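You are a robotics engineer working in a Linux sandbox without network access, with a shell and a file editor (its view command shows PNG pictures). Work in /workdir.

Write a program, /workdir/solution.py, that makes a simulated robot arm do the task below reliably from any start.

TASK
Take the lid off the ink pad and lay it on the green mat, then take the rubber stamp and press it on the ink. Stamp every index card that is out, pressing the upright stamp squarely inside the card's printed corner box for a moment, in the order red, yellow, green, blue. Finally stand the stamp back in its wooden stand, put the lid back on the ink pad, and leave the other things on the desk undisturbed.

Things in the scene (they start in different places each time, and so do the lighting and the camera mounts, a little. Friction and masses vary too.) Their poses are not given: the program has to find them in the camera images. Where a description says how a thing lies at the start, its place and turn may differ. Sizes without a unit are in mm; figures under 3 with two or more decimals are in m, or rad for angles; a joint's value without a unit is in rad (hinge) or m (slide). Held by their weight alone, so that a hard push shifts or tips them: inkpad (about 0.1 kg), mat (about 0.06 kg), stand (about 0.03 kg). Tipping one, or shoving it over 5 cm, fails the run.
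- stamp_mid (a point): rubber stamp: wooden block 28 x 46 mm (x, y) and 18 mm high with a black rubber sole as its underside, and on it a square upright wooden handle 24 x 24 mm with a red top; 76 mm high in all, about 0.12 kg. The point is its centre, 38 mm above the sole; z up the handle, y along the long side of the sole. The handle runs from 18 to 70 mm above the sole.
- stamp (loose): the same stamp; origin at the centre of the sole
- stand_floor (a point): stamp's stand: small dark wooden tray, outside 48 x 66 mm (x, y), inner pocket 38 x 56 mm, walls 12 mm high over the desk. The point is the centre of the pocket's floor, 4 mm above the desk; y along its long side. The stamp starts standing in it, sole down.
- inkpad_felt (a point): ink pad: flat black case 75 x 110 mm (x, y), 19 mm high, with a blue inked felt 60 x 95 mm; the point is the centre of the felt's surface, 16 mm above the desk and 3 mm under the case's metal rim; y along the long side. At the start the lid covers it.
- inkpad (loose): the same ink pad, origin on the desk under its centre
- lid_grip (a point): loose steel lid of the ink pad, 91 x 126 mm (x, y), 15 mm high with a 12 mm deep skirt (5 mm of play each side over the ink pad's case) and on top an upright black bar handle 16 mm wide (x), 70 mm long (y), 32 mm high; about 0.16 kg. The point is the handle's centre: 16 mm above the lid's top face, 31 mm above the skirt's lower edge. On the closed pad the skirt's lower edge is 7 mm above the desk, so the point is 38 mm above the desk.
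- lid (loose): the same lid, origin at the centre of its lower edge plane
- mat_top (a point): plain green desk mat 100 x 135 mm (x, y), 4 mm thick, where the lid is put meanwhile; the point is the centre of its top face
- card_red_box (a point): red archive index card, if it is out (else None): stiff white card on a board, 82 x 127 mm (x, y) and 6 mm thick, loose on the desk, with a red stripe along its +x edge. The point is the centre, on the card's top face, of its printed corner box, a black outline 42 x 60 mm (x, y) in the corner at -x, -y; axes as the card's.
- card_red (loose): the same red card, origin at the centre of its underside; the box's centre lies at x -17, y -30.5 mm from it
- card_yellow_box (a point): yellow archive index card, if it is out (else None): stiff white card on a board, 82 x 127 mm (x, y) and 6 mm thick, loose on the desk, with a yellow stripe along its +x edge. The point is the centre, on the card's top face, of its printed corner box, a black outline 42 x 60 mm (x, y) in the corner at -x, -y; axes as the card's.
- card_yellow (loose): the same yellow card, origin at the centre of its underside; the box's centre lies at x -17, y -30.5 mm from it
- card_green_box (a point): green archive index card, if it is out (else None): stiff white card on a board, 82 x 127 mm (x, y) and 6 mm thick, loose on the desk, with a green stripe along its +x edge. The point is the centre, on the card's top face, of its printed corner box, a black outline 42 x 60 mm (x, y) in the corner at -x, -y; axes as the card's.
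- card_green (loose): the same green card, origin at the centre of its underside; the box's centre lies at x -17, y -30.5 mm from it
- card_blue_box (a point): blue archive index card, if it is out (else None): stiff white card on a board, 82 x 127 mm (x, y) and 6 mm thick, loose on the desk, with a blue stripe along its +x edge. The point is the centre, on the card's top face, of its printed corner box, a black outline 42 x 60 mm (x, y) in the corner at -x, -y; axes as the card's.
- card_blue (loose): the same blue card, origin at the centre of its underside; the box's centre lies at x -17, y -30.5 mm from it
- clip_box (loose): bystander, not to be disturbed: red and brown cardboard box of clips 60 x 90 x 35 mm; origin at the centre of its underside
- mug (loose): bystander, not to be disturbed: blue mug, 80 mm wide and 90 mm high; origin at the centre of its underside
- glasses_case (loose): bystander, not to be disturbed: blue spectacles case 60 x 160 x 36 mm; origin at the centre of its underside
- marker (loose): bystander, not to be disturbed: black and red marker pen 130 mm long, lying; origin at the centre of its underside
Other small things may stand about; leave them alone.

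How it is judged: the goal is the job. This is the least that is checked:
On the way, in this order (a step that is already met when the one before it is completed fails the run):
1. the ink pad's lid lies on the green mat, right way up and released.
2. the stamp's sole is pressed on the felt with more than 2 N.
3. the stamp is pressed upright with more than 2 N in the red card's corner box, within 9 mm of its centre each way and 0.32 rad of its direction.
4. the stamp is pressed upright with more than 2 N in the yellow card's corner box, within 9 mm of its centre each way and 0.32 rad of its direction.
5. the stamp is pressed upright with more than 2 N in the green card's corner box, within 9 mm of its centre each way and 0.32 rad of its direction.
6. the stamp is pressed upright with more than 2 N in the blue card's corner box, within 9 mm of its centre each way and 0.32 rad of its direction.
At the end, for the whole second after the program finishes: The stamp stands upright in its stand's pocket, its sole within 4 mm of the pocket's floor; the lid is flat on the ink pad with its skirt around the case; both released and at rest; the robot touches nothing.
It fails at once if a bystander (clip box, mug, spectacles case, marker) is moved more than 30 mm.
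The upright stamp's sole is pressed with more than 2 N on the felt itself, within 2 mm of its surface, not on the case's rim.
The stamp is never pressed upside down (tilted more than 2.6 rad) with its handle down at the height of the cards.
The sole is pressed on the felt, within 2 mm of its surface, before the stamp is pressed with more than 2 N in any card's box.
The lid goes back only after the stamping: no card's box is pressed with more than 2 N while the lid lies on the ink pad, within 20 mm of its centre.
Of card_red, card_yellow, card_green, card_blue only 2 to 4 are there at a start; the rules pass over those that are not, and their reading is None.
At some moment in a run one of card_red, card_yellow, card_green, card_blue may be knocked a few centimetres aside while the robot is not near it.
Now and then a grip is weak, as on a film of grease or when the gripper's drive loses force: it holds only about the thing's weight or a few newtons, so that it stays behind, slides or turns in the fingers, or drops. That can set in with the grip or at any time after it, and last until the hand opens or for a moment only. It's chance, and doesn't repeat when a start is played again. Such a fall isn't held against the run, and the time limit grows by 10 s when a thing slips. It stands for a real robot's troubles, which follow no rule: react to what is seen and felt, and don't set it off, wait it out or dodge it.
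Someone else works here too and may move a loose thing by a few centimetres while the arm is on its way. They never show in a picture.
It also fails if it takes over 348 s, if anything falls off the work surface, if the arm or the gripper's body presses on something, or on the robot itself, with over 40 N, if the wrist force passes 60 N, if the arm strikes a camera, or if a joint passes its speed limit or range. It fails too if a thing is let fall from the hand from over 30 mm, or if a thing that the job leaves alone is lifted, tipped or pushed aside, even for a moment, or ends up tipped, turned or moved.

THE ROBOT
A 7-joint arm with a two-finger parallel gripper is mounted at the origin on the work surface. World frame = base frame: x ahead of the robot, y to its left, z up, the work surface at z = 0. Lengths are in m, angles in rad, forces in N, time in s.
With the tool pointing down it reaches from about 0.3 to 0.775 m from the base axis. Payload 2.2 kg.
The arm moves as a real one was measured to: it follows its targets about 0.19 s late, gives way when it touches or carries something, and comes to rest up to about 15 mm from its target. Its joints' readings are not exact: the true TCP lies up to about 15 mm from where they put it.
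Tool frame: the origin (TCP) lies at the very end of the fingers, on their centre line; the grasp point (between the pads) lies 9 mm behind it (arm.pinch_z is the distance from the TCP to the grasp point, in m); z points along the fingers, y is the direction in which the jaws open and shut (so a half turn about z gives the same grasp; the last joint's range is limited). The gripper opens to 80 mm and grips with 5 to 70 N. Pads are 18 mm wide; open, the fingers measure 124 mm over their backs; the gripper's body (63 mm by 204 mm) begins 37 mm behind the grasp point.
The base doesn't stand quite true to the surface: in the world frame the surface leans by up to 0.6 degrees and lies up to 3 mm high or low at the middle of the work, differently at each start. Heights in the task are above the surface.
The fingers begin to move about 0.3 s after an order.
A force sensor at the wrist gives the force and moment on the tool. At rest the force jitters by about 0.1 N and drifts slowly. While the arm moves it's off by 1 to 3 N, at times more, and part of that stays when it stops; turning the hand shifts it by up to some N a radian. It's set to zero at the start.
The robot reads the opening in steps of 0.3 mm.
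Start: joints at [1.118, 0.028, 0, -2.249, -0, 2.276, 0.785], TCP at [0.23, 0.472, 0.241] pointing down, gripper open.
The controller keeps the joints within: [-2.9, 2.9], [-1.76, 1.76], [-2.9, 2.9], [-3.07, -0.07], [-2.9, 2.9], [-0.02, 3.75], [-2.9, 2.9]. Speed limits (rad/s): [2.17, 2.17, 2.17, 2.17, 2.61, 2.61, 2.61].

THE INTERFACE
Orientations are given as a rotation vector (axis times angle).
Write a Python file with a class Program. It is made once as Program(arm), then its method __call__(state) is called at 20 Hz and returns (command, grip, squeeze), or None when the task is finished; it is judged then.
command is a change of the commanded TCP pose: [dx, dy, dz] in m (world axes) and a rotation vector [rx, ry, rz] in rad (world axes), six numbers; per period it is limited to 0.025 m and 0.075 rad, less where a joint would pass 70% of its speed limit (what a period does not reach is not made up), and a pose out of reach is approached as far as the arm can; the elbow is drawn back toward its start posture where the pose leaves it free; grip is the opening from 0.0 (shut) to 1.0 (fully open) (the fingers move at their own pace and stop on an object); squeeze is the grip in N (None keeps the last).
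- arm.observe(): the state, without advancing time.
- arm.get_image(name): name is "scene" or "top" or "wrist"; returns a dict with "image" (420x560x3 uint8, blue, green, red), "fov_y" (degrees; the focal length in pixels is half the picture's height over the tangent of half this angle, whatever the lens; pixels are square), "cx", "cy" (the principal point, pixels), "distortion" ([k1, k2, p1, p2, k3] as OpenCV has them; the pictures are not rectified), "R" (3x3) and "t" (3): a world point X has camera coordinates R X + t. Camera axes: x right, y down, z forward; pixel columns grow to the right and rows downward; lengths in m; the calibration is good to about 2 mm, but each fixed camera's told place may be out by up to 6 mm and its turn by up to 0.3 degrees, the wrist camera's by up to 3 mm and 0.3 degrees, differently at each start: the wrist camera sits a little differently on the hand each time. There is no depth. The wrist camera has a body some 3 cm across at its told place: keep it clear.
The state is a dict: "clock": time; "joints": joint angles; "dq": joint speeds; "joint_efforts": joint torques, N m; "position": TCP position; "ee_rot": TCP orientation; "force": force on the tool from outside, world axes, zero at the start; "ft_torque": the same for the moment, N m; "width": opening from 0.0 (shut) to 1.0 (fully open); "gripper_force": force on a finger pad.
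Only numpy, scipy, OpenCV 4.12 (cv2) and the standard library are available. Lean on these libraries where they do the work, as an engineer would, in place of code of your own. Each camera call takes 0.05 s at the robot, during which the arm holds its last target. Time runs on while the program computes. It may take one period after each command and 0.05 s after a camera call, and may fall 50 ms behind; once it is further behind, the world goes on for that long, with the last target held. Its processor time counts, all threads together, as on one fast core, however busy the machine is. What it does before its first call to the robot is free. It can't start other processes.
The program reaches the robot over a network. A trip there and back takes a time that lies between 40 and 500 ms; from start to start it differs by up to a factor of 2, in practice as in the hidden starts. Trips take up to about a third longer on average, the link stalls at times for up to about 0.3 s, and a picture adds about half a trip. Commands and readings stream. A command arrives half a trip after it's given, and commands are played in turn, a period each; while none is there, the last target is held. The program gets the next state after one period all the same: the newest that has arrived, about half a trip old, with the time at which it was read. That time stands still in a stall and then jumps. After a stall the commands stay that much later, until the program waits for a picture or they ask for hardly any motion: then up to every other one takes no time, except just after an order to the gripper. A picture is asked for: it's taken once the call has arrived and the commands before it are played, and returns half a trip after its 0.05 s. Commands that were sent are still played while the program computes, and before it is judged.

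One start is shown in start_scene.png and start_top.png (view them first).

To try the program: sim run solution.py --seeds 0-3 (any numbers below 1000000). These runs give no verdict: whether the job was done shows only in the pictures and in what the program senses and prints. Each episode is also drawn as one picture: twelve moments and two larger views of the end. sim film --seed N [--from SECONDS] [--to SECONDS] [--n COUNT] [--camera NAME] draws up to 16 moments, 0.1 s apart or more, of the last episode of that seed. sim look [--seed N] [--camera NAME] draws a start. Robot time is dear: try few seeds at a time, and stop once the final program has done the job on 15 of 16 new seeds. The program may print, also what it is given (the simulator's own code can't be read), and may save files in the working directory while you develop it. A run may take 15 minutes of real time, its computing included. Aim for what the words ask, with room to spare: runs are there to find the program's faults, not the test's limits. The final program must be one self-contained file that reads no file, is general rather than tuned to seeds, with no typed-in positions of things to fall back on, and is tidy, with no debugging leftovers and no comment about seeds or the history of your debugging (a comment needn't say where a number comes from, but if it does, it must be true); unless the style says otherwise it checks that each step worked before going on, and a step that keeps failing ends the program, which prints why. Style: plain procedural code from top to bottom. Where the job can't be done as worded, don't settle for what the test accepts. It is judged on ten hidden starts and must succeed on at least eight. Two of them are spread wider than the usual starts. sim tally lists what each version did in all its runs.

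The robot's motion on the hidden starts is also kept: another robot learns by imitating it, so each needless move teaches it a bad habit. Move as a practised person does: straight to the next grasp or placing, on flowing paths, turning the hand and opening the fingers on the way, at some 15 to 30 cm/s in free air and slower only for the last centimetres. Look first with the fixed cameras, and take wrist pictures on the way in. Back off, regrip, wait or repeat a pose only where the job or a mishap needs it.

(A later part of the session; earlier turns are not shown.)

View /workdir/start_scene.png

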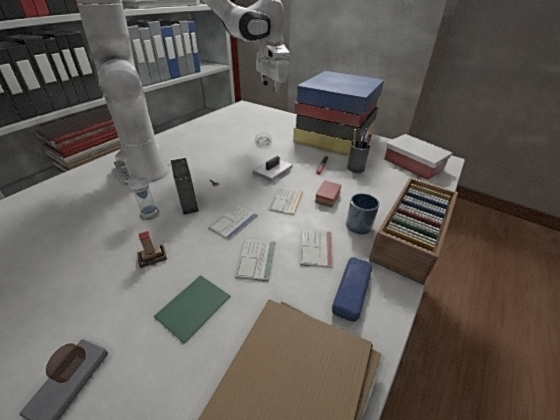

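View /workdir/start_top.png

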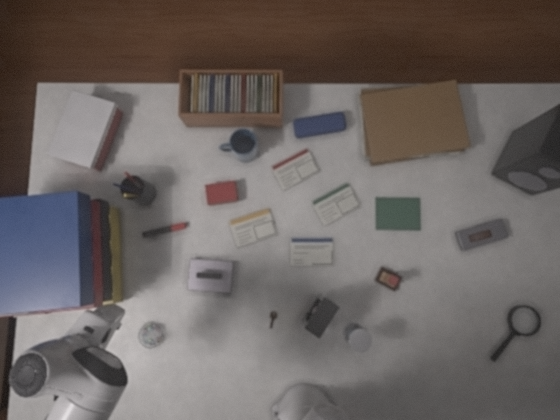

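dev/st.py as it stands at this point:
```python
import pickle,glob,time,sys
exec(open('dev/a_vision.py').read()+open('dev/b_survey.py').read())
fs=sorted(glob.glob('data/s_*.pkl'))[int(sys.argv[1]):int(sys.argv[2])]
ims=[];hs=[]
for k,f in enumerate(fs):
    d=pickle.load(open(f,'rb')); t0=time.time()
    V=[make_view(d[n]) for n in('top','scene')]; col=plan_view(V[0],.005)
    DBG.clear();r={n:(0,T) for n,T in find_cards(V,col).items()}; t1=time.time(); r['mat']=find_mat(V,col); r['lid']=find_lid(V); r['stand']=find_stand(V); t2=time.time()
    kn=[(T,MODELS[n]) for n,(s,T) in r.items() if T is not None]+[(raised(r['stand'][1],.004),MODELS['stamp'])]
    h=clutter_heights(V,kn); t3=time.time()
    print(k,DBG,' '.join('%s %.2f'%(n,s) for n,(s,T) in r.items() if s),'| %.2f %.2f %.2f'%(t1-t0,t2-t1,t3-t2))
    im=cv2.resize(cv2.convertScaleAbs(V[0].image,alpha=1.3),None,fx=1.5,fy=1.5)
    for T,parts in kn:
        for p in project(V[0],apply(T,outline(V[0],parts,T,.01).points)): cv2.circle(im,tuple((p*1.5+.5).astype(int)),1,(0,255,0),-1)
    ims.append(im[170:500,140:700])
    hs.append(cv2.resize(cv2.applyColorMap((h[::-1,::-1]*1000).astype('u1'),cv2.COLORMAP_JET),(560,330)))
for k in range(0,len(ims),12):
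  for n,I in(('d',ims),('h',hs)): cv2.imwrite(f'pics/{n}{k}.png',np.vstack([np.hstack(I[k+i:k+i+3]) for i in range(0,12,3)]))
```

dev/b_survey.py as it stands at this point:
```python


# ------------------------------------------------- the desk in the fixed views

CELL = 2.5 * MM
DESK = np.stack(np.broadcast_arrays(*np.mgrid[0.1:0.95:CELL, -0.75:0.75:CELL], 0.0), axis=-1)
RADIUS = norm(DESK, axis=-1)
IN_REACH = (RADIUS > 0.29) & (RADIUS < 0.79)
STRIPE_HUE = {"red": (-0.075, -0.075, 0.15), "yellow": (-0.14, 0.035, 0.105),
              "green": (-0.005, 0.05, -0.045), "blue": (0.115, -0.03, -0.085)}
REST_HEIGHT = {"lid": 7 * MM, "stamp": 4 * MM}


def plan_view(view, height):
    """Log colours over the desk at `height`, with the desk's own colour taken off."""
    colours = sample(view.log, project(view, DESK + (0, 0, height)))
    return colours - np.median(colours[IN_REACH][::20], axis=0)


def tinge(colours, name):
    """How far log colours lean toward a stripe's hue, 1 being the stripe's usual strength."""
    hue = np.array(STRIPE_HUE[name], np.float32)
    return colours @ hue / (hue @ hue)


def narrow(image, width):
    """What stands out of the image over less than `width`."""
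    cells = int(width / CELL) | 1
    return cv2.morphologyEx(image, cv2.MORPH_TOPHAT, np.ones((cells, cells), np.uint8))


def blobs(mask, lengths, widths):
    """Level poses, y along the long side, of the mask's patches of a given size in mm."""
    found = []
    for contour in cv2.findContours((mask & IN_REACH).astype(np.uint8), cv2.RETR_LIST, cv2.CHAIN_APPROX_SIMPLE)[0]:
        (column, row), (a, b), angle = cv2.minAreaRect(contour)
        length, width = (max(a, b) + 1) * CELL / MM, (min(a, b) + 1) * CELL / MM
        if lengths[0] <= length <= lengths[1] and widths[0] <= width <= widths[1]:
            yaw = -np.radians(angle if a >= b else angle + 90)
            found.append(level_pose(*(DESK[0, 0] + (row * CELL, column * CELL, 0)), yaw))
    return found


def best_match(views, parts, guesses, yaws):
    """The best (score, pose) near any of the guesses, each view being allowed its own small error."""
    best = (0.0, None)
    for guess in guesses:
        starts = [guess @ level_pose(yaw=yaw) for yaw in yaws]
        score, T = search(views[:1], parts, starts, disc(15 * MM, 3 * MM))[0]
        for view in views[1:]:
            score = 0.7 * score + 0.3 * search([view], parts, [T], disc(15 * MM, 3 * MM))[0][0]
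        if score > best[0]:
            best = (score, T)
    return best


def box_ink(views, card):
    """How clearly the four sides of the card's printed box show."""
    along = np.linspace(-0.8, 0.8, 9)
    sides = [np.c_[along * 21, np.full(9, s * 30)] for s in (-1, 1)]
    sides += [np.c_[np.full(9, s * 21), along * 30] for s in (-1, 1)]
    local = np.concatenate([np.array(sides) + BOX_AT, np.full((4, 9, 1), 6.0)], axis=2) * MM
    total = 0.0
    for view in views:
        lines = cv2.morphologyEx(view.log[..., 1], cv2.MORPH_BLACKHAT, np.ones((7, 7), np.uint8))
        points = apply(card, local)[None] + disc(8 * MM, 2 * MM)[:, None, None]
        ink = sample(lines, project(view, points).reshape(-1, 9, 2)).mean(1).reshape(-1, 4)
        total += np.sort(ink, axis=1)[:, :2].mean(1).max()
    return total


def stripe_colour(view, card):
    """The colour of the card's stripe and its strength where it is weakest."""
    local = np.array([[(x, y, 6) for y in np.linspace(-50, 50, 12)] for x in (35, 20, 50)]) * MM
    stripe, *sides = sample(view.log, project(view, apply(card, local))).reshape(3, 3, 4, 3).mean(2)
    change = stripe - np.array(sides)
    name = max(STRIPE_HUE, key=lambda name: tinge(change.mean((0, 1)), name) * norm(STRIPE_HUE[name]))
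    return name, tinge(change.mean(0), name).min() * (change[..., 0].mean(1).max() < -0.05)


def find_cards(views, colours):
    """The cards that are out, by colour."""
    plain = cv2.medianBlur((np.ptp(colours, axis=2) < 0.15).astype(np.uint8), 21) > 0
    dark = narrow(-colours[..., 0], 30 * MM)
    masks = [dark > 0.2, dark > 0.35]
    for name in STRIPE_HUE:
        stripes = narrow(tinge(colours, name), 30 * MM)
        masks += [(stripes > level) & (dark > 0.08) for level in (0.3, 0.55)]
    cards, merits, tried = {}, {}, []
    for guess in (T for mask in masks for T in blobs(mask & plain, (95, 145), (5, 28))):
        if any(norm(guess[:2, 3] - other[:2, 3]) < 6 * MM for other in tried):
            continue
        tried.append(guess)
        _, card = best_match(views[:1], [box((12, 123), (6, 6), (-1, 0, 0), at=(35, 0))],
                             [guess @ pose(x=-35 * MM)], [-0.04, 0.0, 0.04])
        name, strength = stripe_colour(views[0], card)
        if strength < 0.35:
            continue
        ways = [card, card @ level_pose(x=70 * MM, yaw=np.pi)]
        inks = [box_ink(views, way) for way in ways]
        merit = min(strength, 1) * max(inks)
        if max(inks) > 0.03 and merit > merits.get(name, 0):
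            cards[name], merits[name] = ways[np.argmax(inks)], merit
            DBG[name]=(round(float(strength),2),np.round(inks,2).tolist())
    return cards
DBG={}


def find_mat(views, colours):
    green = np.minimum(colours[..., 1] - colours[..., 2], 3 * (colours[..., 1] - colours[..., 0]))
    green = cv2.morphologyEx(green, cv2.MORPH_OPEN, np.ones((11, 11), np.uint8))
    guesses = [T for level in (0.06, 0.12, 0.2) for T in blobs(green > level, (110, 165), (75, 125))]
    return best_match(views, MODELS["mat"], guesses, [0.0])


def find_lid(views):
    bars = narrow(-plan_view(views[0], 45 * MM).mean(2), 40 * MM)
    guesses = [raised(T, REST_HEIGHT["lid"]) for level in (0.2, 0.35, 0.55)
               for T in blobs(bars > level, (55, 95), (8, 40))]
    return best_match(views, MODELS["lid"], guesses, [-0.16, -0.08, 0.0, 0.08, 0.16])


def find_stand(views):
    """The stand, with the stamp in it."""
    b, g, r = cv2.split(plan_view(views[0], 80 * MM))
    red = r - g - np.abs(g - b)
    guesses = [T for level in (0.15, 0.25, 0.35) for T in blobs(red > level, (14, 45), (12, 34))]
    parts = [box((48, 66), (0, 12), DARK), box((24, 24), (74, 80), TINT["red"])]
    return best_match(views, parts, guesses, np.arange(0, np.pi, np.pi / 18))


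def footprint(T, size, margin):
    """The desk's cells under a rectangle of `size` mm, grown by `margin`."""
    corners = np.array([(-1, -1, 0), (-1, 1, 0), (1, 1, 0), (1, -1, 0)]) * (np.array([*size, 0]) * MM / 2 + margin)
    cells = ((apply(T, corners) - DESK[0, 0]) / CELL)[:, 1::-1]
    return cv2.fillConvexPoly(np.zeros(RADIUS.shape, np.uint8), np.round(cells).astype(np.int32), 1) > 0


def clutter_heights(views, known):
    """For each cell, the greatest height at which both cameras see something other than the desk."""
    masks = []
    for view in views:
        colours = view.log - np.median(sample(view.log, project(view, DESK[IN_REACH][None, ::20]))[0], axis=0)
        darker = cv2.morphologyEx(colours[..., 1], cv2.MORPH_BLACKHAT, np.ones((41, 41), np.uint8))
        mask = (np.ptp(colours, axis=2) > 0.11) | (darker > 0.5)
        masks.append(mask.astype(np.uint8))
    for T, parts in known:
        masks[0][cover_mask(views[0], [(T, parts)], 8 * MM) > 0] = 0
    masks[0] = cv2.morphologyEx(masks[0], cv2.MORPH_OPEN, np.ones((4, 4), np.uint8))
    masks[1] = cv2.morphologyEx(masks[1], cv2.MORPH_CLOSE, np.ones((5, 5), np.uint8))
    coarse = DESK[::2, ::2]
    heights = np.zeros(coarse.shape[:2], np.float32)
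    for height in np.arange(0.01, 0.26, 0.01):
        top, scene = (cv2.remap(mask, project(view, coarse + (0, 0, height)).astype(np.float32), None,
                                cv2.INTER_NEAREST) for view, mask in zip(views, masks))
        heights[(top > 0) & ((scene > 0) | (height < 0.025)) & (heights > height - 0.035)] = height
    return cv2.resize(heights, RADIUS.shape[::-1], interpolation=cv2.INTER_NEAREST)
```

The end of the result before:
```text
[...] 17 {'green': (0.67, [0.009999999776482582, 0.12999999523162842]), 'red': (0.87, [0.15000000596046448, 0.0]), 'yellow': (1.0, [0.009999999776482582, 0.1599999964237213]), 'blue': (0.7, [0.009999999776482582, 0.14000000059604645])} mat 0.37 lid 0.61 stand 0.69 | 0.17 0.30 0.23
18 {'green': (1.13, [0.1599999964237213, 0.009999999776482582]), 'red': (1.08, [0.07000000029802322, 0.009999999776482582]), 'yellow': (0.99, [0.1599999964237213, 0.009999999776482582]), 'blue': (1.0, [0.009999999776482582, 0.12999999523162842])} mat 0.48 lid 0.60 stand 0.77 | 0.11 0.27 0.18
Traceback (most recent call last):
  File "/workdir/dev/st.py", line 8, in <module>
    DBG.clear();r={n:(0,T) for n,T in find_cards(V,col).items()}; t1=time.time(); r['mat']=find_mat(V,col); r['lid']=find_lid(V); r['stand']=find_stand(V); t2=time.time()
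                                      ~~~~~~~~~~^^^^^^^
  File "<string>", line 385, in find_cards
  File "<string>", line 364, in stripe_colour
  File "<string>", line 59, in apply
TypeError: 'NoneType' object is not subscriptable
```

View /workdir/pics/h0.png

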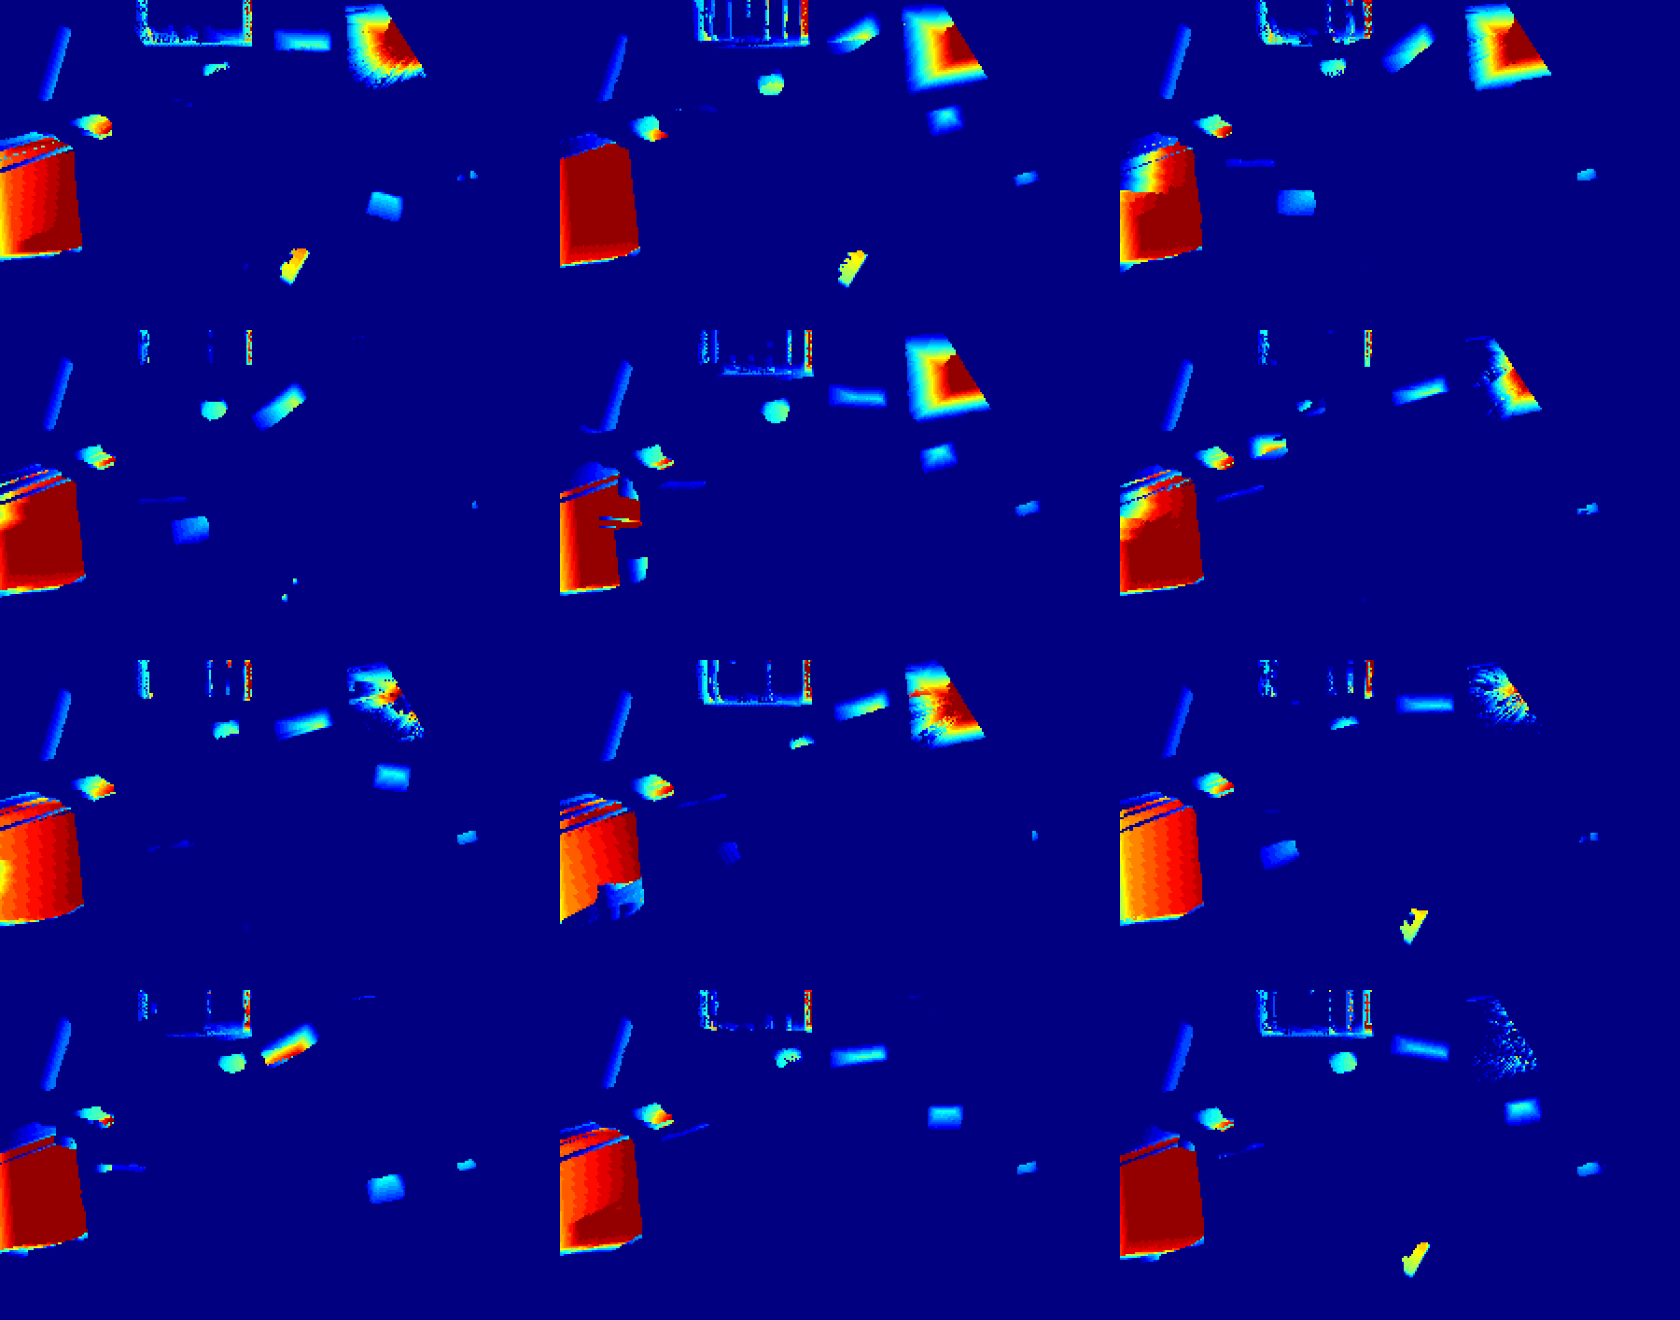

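```bash
cd /workdir; python3 - <<'E'
s=open('dev/b_survey.py').read()
def rep(a,b):
    global s
    assert a in s,a
    s=s.replace(a,b)
rep("best = (0.0, None)","best = (-1.0, None)")
rep('''        merit = min(strength, 1) * max(inks)
        if max(inks) > 0.03 and merit > merits.get(name, 0):
            cards[name], merits[name] = ways[np.argmax(inks)], merit
            DBG[name]=(round(float(strength),2),np.round(inks,2).tolist())
''','''        card, merit = ways[np.argmax(inks)], min(strength, 1) * max(inks)
        paper = np.percentile(colours[footprint(card @ pose(x=-8 * MM), (55, 110), 0)][:, 0], 25)
        DBG[len(DBG)]='%s %.2f %.2f/%.2f %.2f'%(name[0],strength,max(inks),min(inks),paper)
        if max(inks) > 0.035 and paper > -0.7 and merit > merits.get(name, 0):
            cards[name], merits[name] = card, merit
''')
open('dev/b_survey.py','w').write(s)
E
sed -i 's/print(k,DBG,/print(k,list(DBG.values()),/' dev/st.py;  OMP_NUM_THREADS=1 python3 dev/st.py 0 60
```

View /workdir/pics/h0.png

```bash
cd /workdir; python3 -c "
import cv2,numpy as np
for a,b in((12,24),(36,48)): cv2.imwrite(f'pics/dd{a}.png',cv2.resize(np.vstack([cv2.imread(f'pics/d{k}.png') for k in(a,b)]),None,fx=.75,fy=.75,interpolation=cv2.INTER_AREA))"
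```

View /workdir/pics/dd12.png

View /workdir/pics/dd36.png

```text
0 ['y 0.81 0.07/0.01 0.14', 'b 1.10 0.07/0.00 0.15'] mat 0.36 lid 0.68 stand 0.75 | 0.14 0.27 0.22
1 ['r 0.87 0.13/0.01 0.05', 'y 1.04 0.12/0.01 0.02', 'r 0.66 0.04/0.02 -0.45', 'g 0.85 0.12/0.01 0.08'] mat 0.50 lid 0.59 stand 0.80 | 0.13 0.25 0.20
2 ['y 1.09 0.15/0.01 0.04', 'r 1.22 0.08/0.01 0.04', 'g 0.86 0.14/0.01 0.02'] mat 0.46 lid 0.65 stand 0.78 | 0.11 0.77 0.17
3 ['y 1.01 0.13/0.07 0.21', 'g 0.93 0.16/0.03 0.20'] mat 0.50 lid 0.60 stand 0.77 | 0.10 0.21 0.18
4 ['r 0.98 0.18/0.05 -0.00', 'b 1.13 0.14/0.01 0.01', 'y 1.08 0.17/0.01 -0.16'] mat 0.55 lid 0.64 stand 0.77 | 0.12 0.20 0.18
5 ['y 0.99 0.14/0.03 0.12', 'g 0.88 0.15/0.01 0.12', 'b 0.98 0.12/0.01 0.08', 'r 1.14 0.12/0.01 0.10', 'r 0.53 0.03/0.02 -0.49'] mat 0.52 lid 0.61 stand 0.79 | 0.13 0.23 0.19
6 ['b 1.05 0.17/0.01 0.08', 'r 1.24 0.14/0.00 0.08', 'r 0.59 0.01/0.01 -0.37'] mat 0.39 lid 0.59 stand 0.77 | 0.10 0.19 0.23
7 ['g 0.68 0.15/0.01 -0.12', 'r 0.73 0.14/0.01 -0.15', 'b 0.61 0.09/0.01 -0.01', 'y 0.92 0.12/0.01 -0.11'] mat 0.39 lid 0.53 stand 0.71 | 0.11 0.18 0.20
8 ['g 0.80 0.15/0.00 0.04', 'b 0.91 0.14/0.01 0.03', 'r 1.08 0.12/0.01 -0.03'] mat 0.37 lid 0.61 stand 0.78 | 0.11 0.28 0.19
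9 ['b 0.98 0.11/0.01 0.23', 'y 1.07 0.12/0.01 0.18', 'r 1.07 0.14/0.01 0.16', 'g 0.72 0.11/0.01 0.20', 'y 1.05 0.11/0.01 0.18'] mat 0.50 lid 0.68 stand 0.78 | 0.12 0.24 0.22
10 ['y 0.94 0.15/0.01 0.03', 'b 0.94 0.12/0.01 0.06', 'g 0.77 0.10/0.00 0.06'] mat 0.44 lid 0.58 stand 0.67 | 0.10 0.24 0.17
11 ['b 1.13 0.15/0.01 0.12', 'r 1.13 0.15/0.01 0.09', 'y 1.07 0.10/0.01 0.15', 'g 0.78 0.17/0.01 0.06'] mat 0.40 lid 0.62 stand 0.74 | 0.12 0.23 0.20
12 ['g 0.82 0.15/0.00 0.02', 'b 0.77 0.16/0.01 -0.01', 'y 0.76 0.14/0.01 0.01'] mat 0.46 lid 0.61 stand 0.67 | 0.10 0.26 0.19
13 ['b 0.88 0.12/0.01 0.14', 'y 0.89 0.07/0.01 0.16', 'r 0.59 0.03/0.03 -0.57'] mat 0.47 lid 0.59 stand 0.78 | 0.10 0.24 0.22
14 ['r 1.11 0.16/0.01 0.02', 'g 0.75 0.14/0.01 0.12'] mat 0.42 lid 0.68 stand 0.74 | 0.10 0.31 0.23
15 ['g 0.69 0.16/0.01 0.06', 'r 0.96 0.18/0.01 0.01', 'y 0.92 0.12/0.01 0.06'] mat 0.43 lid 0.73 stand 0.75 | 0.12 0.26 0.22
16 ['y 0.89 0.11/0.01 0.21', 'g 1.00 0.07/0.01 0.15', 'r 1.05 0.14/0.01 0.12', 'b 1.16 0.16/0.01 0.06', 'r 0.62 0.03/0.02 -0.54', 'y 1.03 0.10/0.02 0.21'] mat 0.47 lid 0.65 stand 0.76 | 0.17 0.40 0.28
17 ['g 0.67 0.13/0.01 0.07', 'r 0.87 0.15/0.00 0.05', 'y 1.00 0.16/0.01 0.02', 'b 0.70 0.14/0.01 0.03'] mat 0.37 lid 0.61 stand 0.69 | 0.15 0.28 0.24
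18 ['g 1.13 0.16/0.01 0.11', 'r 1.08 0.07/0.01 0.15', 'y 0.99 0.16/0.01 0.06', 'b 1.00 0.13/0.01 0.11'] mat 0.48 lid 0.60 stand 0.77 | 0.13 0.30 0.21
19 ['r 0.88 0.14/0.01 0.11', 'b 0.87 0.18/0.01 0.07'] mat 0.49 lid 0.63 stand 0.78 | 0.09 0.23 0.19
20 ['r 0.96 0.14/0.01 0.08', 'b 1.09 0.11/0.01 0.12', 'y 0.87 0.13/0.01 0.10'] mat 0.37 lid 0.51 stand 0.75 | 0.10 0.21 0.20
21 ['b 0.95 0.17/0.07 0.03', 'y 0.89 0.12/0.03 0.11', 'r 0.91 0.17/0.01 0.05'] mat 0.51 lid 0.64 stand 0.69 | 0.13 0.29 0.22
22 ['g 0.88 0.11/0.02 0.07', 'r 1.27 0.11/0.01 0.04', 'b 0.87 0.13/0.00 -0.14', 'y 1.10 0.14/0.00 -0.01'] mat 0.39 lid 0.63 stand 0.76 | 0.14 0.27 0.21
23 ['g 0.93 0.12/0.00 0.12', 'b 1.00 0.10/0.01 0.09', 'y 0.93 0.08/0.01 0.15', 'r 1.14 0.09/0.01 0.07'] mat 0.54 lid 0.58 stand 0.59 | 0.12 0.24 0.22
24 ['r 0.79 0.13/0.00 0.10', 'b 0.79 0.13/0.03 0.06', 'g 0.72 0.12/0.02 0.10', 'y 1.01 0.13/0.01 0.04'] mat 0.42 lid 0.59 stand 0.68 | 0.12 0.26 0.23
25 ['g 0.81 0.11/0.00 0.06', 'b 0.95 0.09/0.01 0.15', 'y 1.09 0.12/0.03 0.13', 'r 1.08 0.08/0.00 0.07'] mat 0.43 lid 0.59 stand 0.77 | 0.13 0.25 0.15
26 ['y 0.95 0.16/0.02 0.06', 'b 1.10 0.11/0.01 0.14', 'g 0.67 0.08/0.01 0.11', 'r 0.95 0.12/0.05 0.14'] mat 0.44 lid 0.62 stand 0.77 | 0.12 0.20 0.15
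27 ['y 0.52 0.08/0.01 0.11', 'g 0.74 0.11/0.01 0.05', 'r 0.86 0.12/0.01 0.09'] mat 0.44 lid 0.59 stand 0.67 | 0.08 0.15 0.15
28 ['b 0.66 0.13/0.03 -0.01', 'y 1.01 0.16/0.01 0.04', 'b 0.66 0.13/0.03 -0.00'] mat 0.45 lid 0.64 stand 0.76 | 0.10 0.34 0.21
29 ['b 1.03 0.17/0.00 -0.04', 'r 1.19 0.13/0.01 -0.06', 'g 0.83 0.14/0.01 -0.01', 'y 1.13 0.10/0.01 -0.03'] mat 0.37 lid 0.68 stand 0.73 | 0.13 0.24 0.20
30 ['y 0.93 0.09/0.01 0.12', 'g 0.94 0.12/0.01 0.13'] mat 0.37 lid 0.60 stand 0.65 | 0.11 0.34 0.23
31 ['y 1.02 0.12/0.01 0.18', 'b 1.00 0.06/0.01 0.18'] mat 0.38 lid 0.60 stand 0.77 | 0.08 0.24 0.23
32 ['r 1.10 0.15/0.01 0.08', 'y 1.10 0.15/0.01 0.05'] mat 0.40 lid 0.68 stand 0.78 | 0.09 0.29 0.23
33 ['g 0.85 0.16/0.02 0.08', 'r 1.38 0.12/0.01 0.13', 'b 1.18 0.14/0.01 0.14'] mat 0.37 lid 0.58 stand 0.75 | 0.12 0.28 0.24
34 ['b 0.61 0.14/0.01 0.06', 'g 0.49 0.12/0.01 0.05', 'y 0.83 0.16/0.01 -0.13'] mat 0.30 lid 0.58 stand 0.67 | 0.09 0.13 0.16
35 ['g 0.47 0.11/0.02 0.03', 'b 0.68 0.13/0.02 0.05', 'r 0.73 0.16/0.02 0.05', 'y 0.94 0.12/0.01 0.06'] mat 0.40 lid 0.57 stand 0.64 | 0.11 0.23 0.21
36 ['b 0.85 0.19/0.04 0.06', 'r 0.85 0.13/0.02 0.14', 'g 0.69 0.16/0.01 0.11', 'y 0.94 0.11/0.01 0.13', 'y 0.97 0.11/0.01 0.14'] mat 0.44 lid 0.60 stand 0.76 | 0.14 0.21 0.15
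37 ['b 1.00 0.16/0.01 0.10', 'y 0.96 0.12/0.01 0.13'] mat 0.44 lid 0.54 stand 0.68 | 0.13 0.14 0.19
38 ['g 0.89 0.13/0.00 0.19', 'b 0.90 0.14/0.00 -0.06'] mat 0.39 lid 0.65 stand 0.66 | 0.09 0.20 0.20
39 ['b 0.95 0.15/0.01 0.05', 'y 1.10 0.14/0.14 0.03', 'r 1.22 0.13/0.01 0.08', 'g 0.99 0.17/0.05 -0.01', 'r 0.51 0.03/0.01 0.04'] mat 0.49 lid 0.80 stand 0.78 | 0.10 0.19 0.16
40 ['b 0.82 0.08/0.01 0.17', 'y 1.01 0.12/0.01 0.13', 'g 0.75 0.10/0.01 -0.08', 'r 0.81 0.12/0.00 -0.09'] mat 0.38 lid 0.55 stand 0.74 | 0.10 0.18 0.17
41 ['b 0.65 0.15/0.01 0.09', 'y 1.00 0.13/0.01 0.07', 'g 0.55 0.14/0.01 0.15', 'r 0.98 0.19/0.01 0.04'] mat 0.35 lid 0.56 stand 0.69 | 0.08 0.17 0.15
42 ['r 1.35 0.14/0.01 0.00', 'y 1.23 0.11/0.01 -0.05'] mat 0.44 lid 0.57 stand 0.77 | 0.07 0.13 0.16
43 ['b 0.73 0.14/0.01 0.18', 'y 0.74 0.10/0.01 0.21', 'g 0.75 0.13/0.01 0.18', 'r 0.82 0.11/0.01 0.11', 'g 0.76 0.13/0.01 0.18'] mat 0.45 lid 0.54 stand 0.67 | 0.10 0.18 0.16
44 ['y 0.99 0.07/0.02 0.25', 'b 1.16 0.11/0.05 0.20', 'r 1.11 0.08/0.03 0.23', 'g 0.87 0.07/0.01 0.21'] mat 0.47 lid 0.59 stand 0.73 | 0.09 0.16 0.15
45 ['r 1.08 0.12/0.00 0.17', 'g 0.83 0.08/0.01 -0.01', 'y 0.98 0.11/0.01 0.08', 'b 0.91 0.13/0.00 -0.01'] mat 0.53 lid 0.58 stand 0.75 | 0.10 0.24 0.20
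46 ['y 1.08 0.16/0.01 0.24', 'b 1.11 0.07/0.01 0.22', 'r 0.94 0.12/0.02 0.17'] mat 0.35 lid 0.64 stand 0.68 | 0.08 0.24 0.20
47 ['r 1.04 0.14/0.01 0.17', 'y 1.09 0.10/0.01 0.18', 'b 0.82 0.11/0.00 0.07', 'g 1.00 0.06/0.00 0.15'] mat 0.41 lid 0.66 stand 0.77 | 0.12 0.29 0.20
48 ['y 1.04 0.14/0.01 0.14', 'r 1.26 0.09/0.01 0.11'] mat 0.40 lid 0.70 stand 0.78 | 0.09 0.23 0.18
49 ['g 0.83 0.16/0.01 0.18', 'y 0.76 0.10/0.02 0.21', 'b 0.80 0.11/0.01 0.18'] mat 0.50 lid 0.61 stand 0.74 | 0.08 0.16 0.16
50 ['b 1.06 0.12/0.01 0.02', 'y 1.06 0.10/0.01 0.04', 'g 0.93 0.15/0.01 -0.00', 'r 1.22 0.14/0.01 0.01'] mat 0.38 lid 0.57 stand 0.74 | 0.08 0.17 0.14
51 ['y 0.95 0.13/0.01 0.16', 'g 0.82 0.07/0.01 0.16', 'b 0.91 0.08/0.01 0.13', 'r 1.09 0.09/0.01 0.06'] mat 0.38 lid 0.60 stand 0.72 | 0.08 0.16 0.16
52 ['b 0.77 0.17/0.01 0.03', 'r 0.95 0.13/0.02 0.03'] mat 0.49 lid 0.59 stand 0.78 | 0.08 0.18 0.15
53 ['b 0.85 0.13/0.01 0.11', 'r 1.20 0.14/0.01 0.12', 'y 0.99 0.09/0.01 0.11'] mat 0.50 lid 0.60 stand 0.71 | 0.08 0.19 0.15
54 ['g 0.66 0.11/0.01 0.11', 'y 0.77 0.08/0.01 0.02', 'b 0.76 0.10/0.01 0.09'] mat 0.45 lid 0.52 stand 0.60 | 0.12 0.13 0.15
55 ['g 0.95 0.16/0.01 0.09', 'b 0.93 0.13/0.12 -0.04', 'y 1.03 0.11/0.10 0.09'] mat 0.51 lid 0.69 stand 0.75 | 0.08 0.19 0.15
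56 ['g 0.80 0.15/0.01 0.11', 'r 1.13 0.12/0.01 0.10', 'b 1.12 0.09/0.01 0.14'] mat 0.45 lid 0.61 stand 0.81 | 0.14 0.15 0.15
57 ['y 1.05 0.12/0.01 0.07', 'r 1.18 0.15/0.01 0.10', 'y 1.04 0.12/0.01 0.06'] mat 0.47 lid 0.63 stand 0.76 | 0.08 0.21 0.17
58 ['y 0.82 0.12/0.01 0.09', 'g 0.60 0.15/0.00 0.12', 'b 0.70 0.16/0.01 0.07', 'r 0.83 0.13/0.01 0.08'] mat 0.40 lid 0.74 stand 0.70 | 0.10 0.15 0.17
59 ['b 1.11 0.08/0.07 0.21', 'r 1.02 0.10/0.01 0.19', 'g 0.88 0.10/0.01 0.16', 'y 0.91 0.04/0.03 0.19', 'r 0.49 0.02/0.01 -0.48'] mat 0.37 lid 0.58 stand 0.76 | 0.10 0.16 0.15
```

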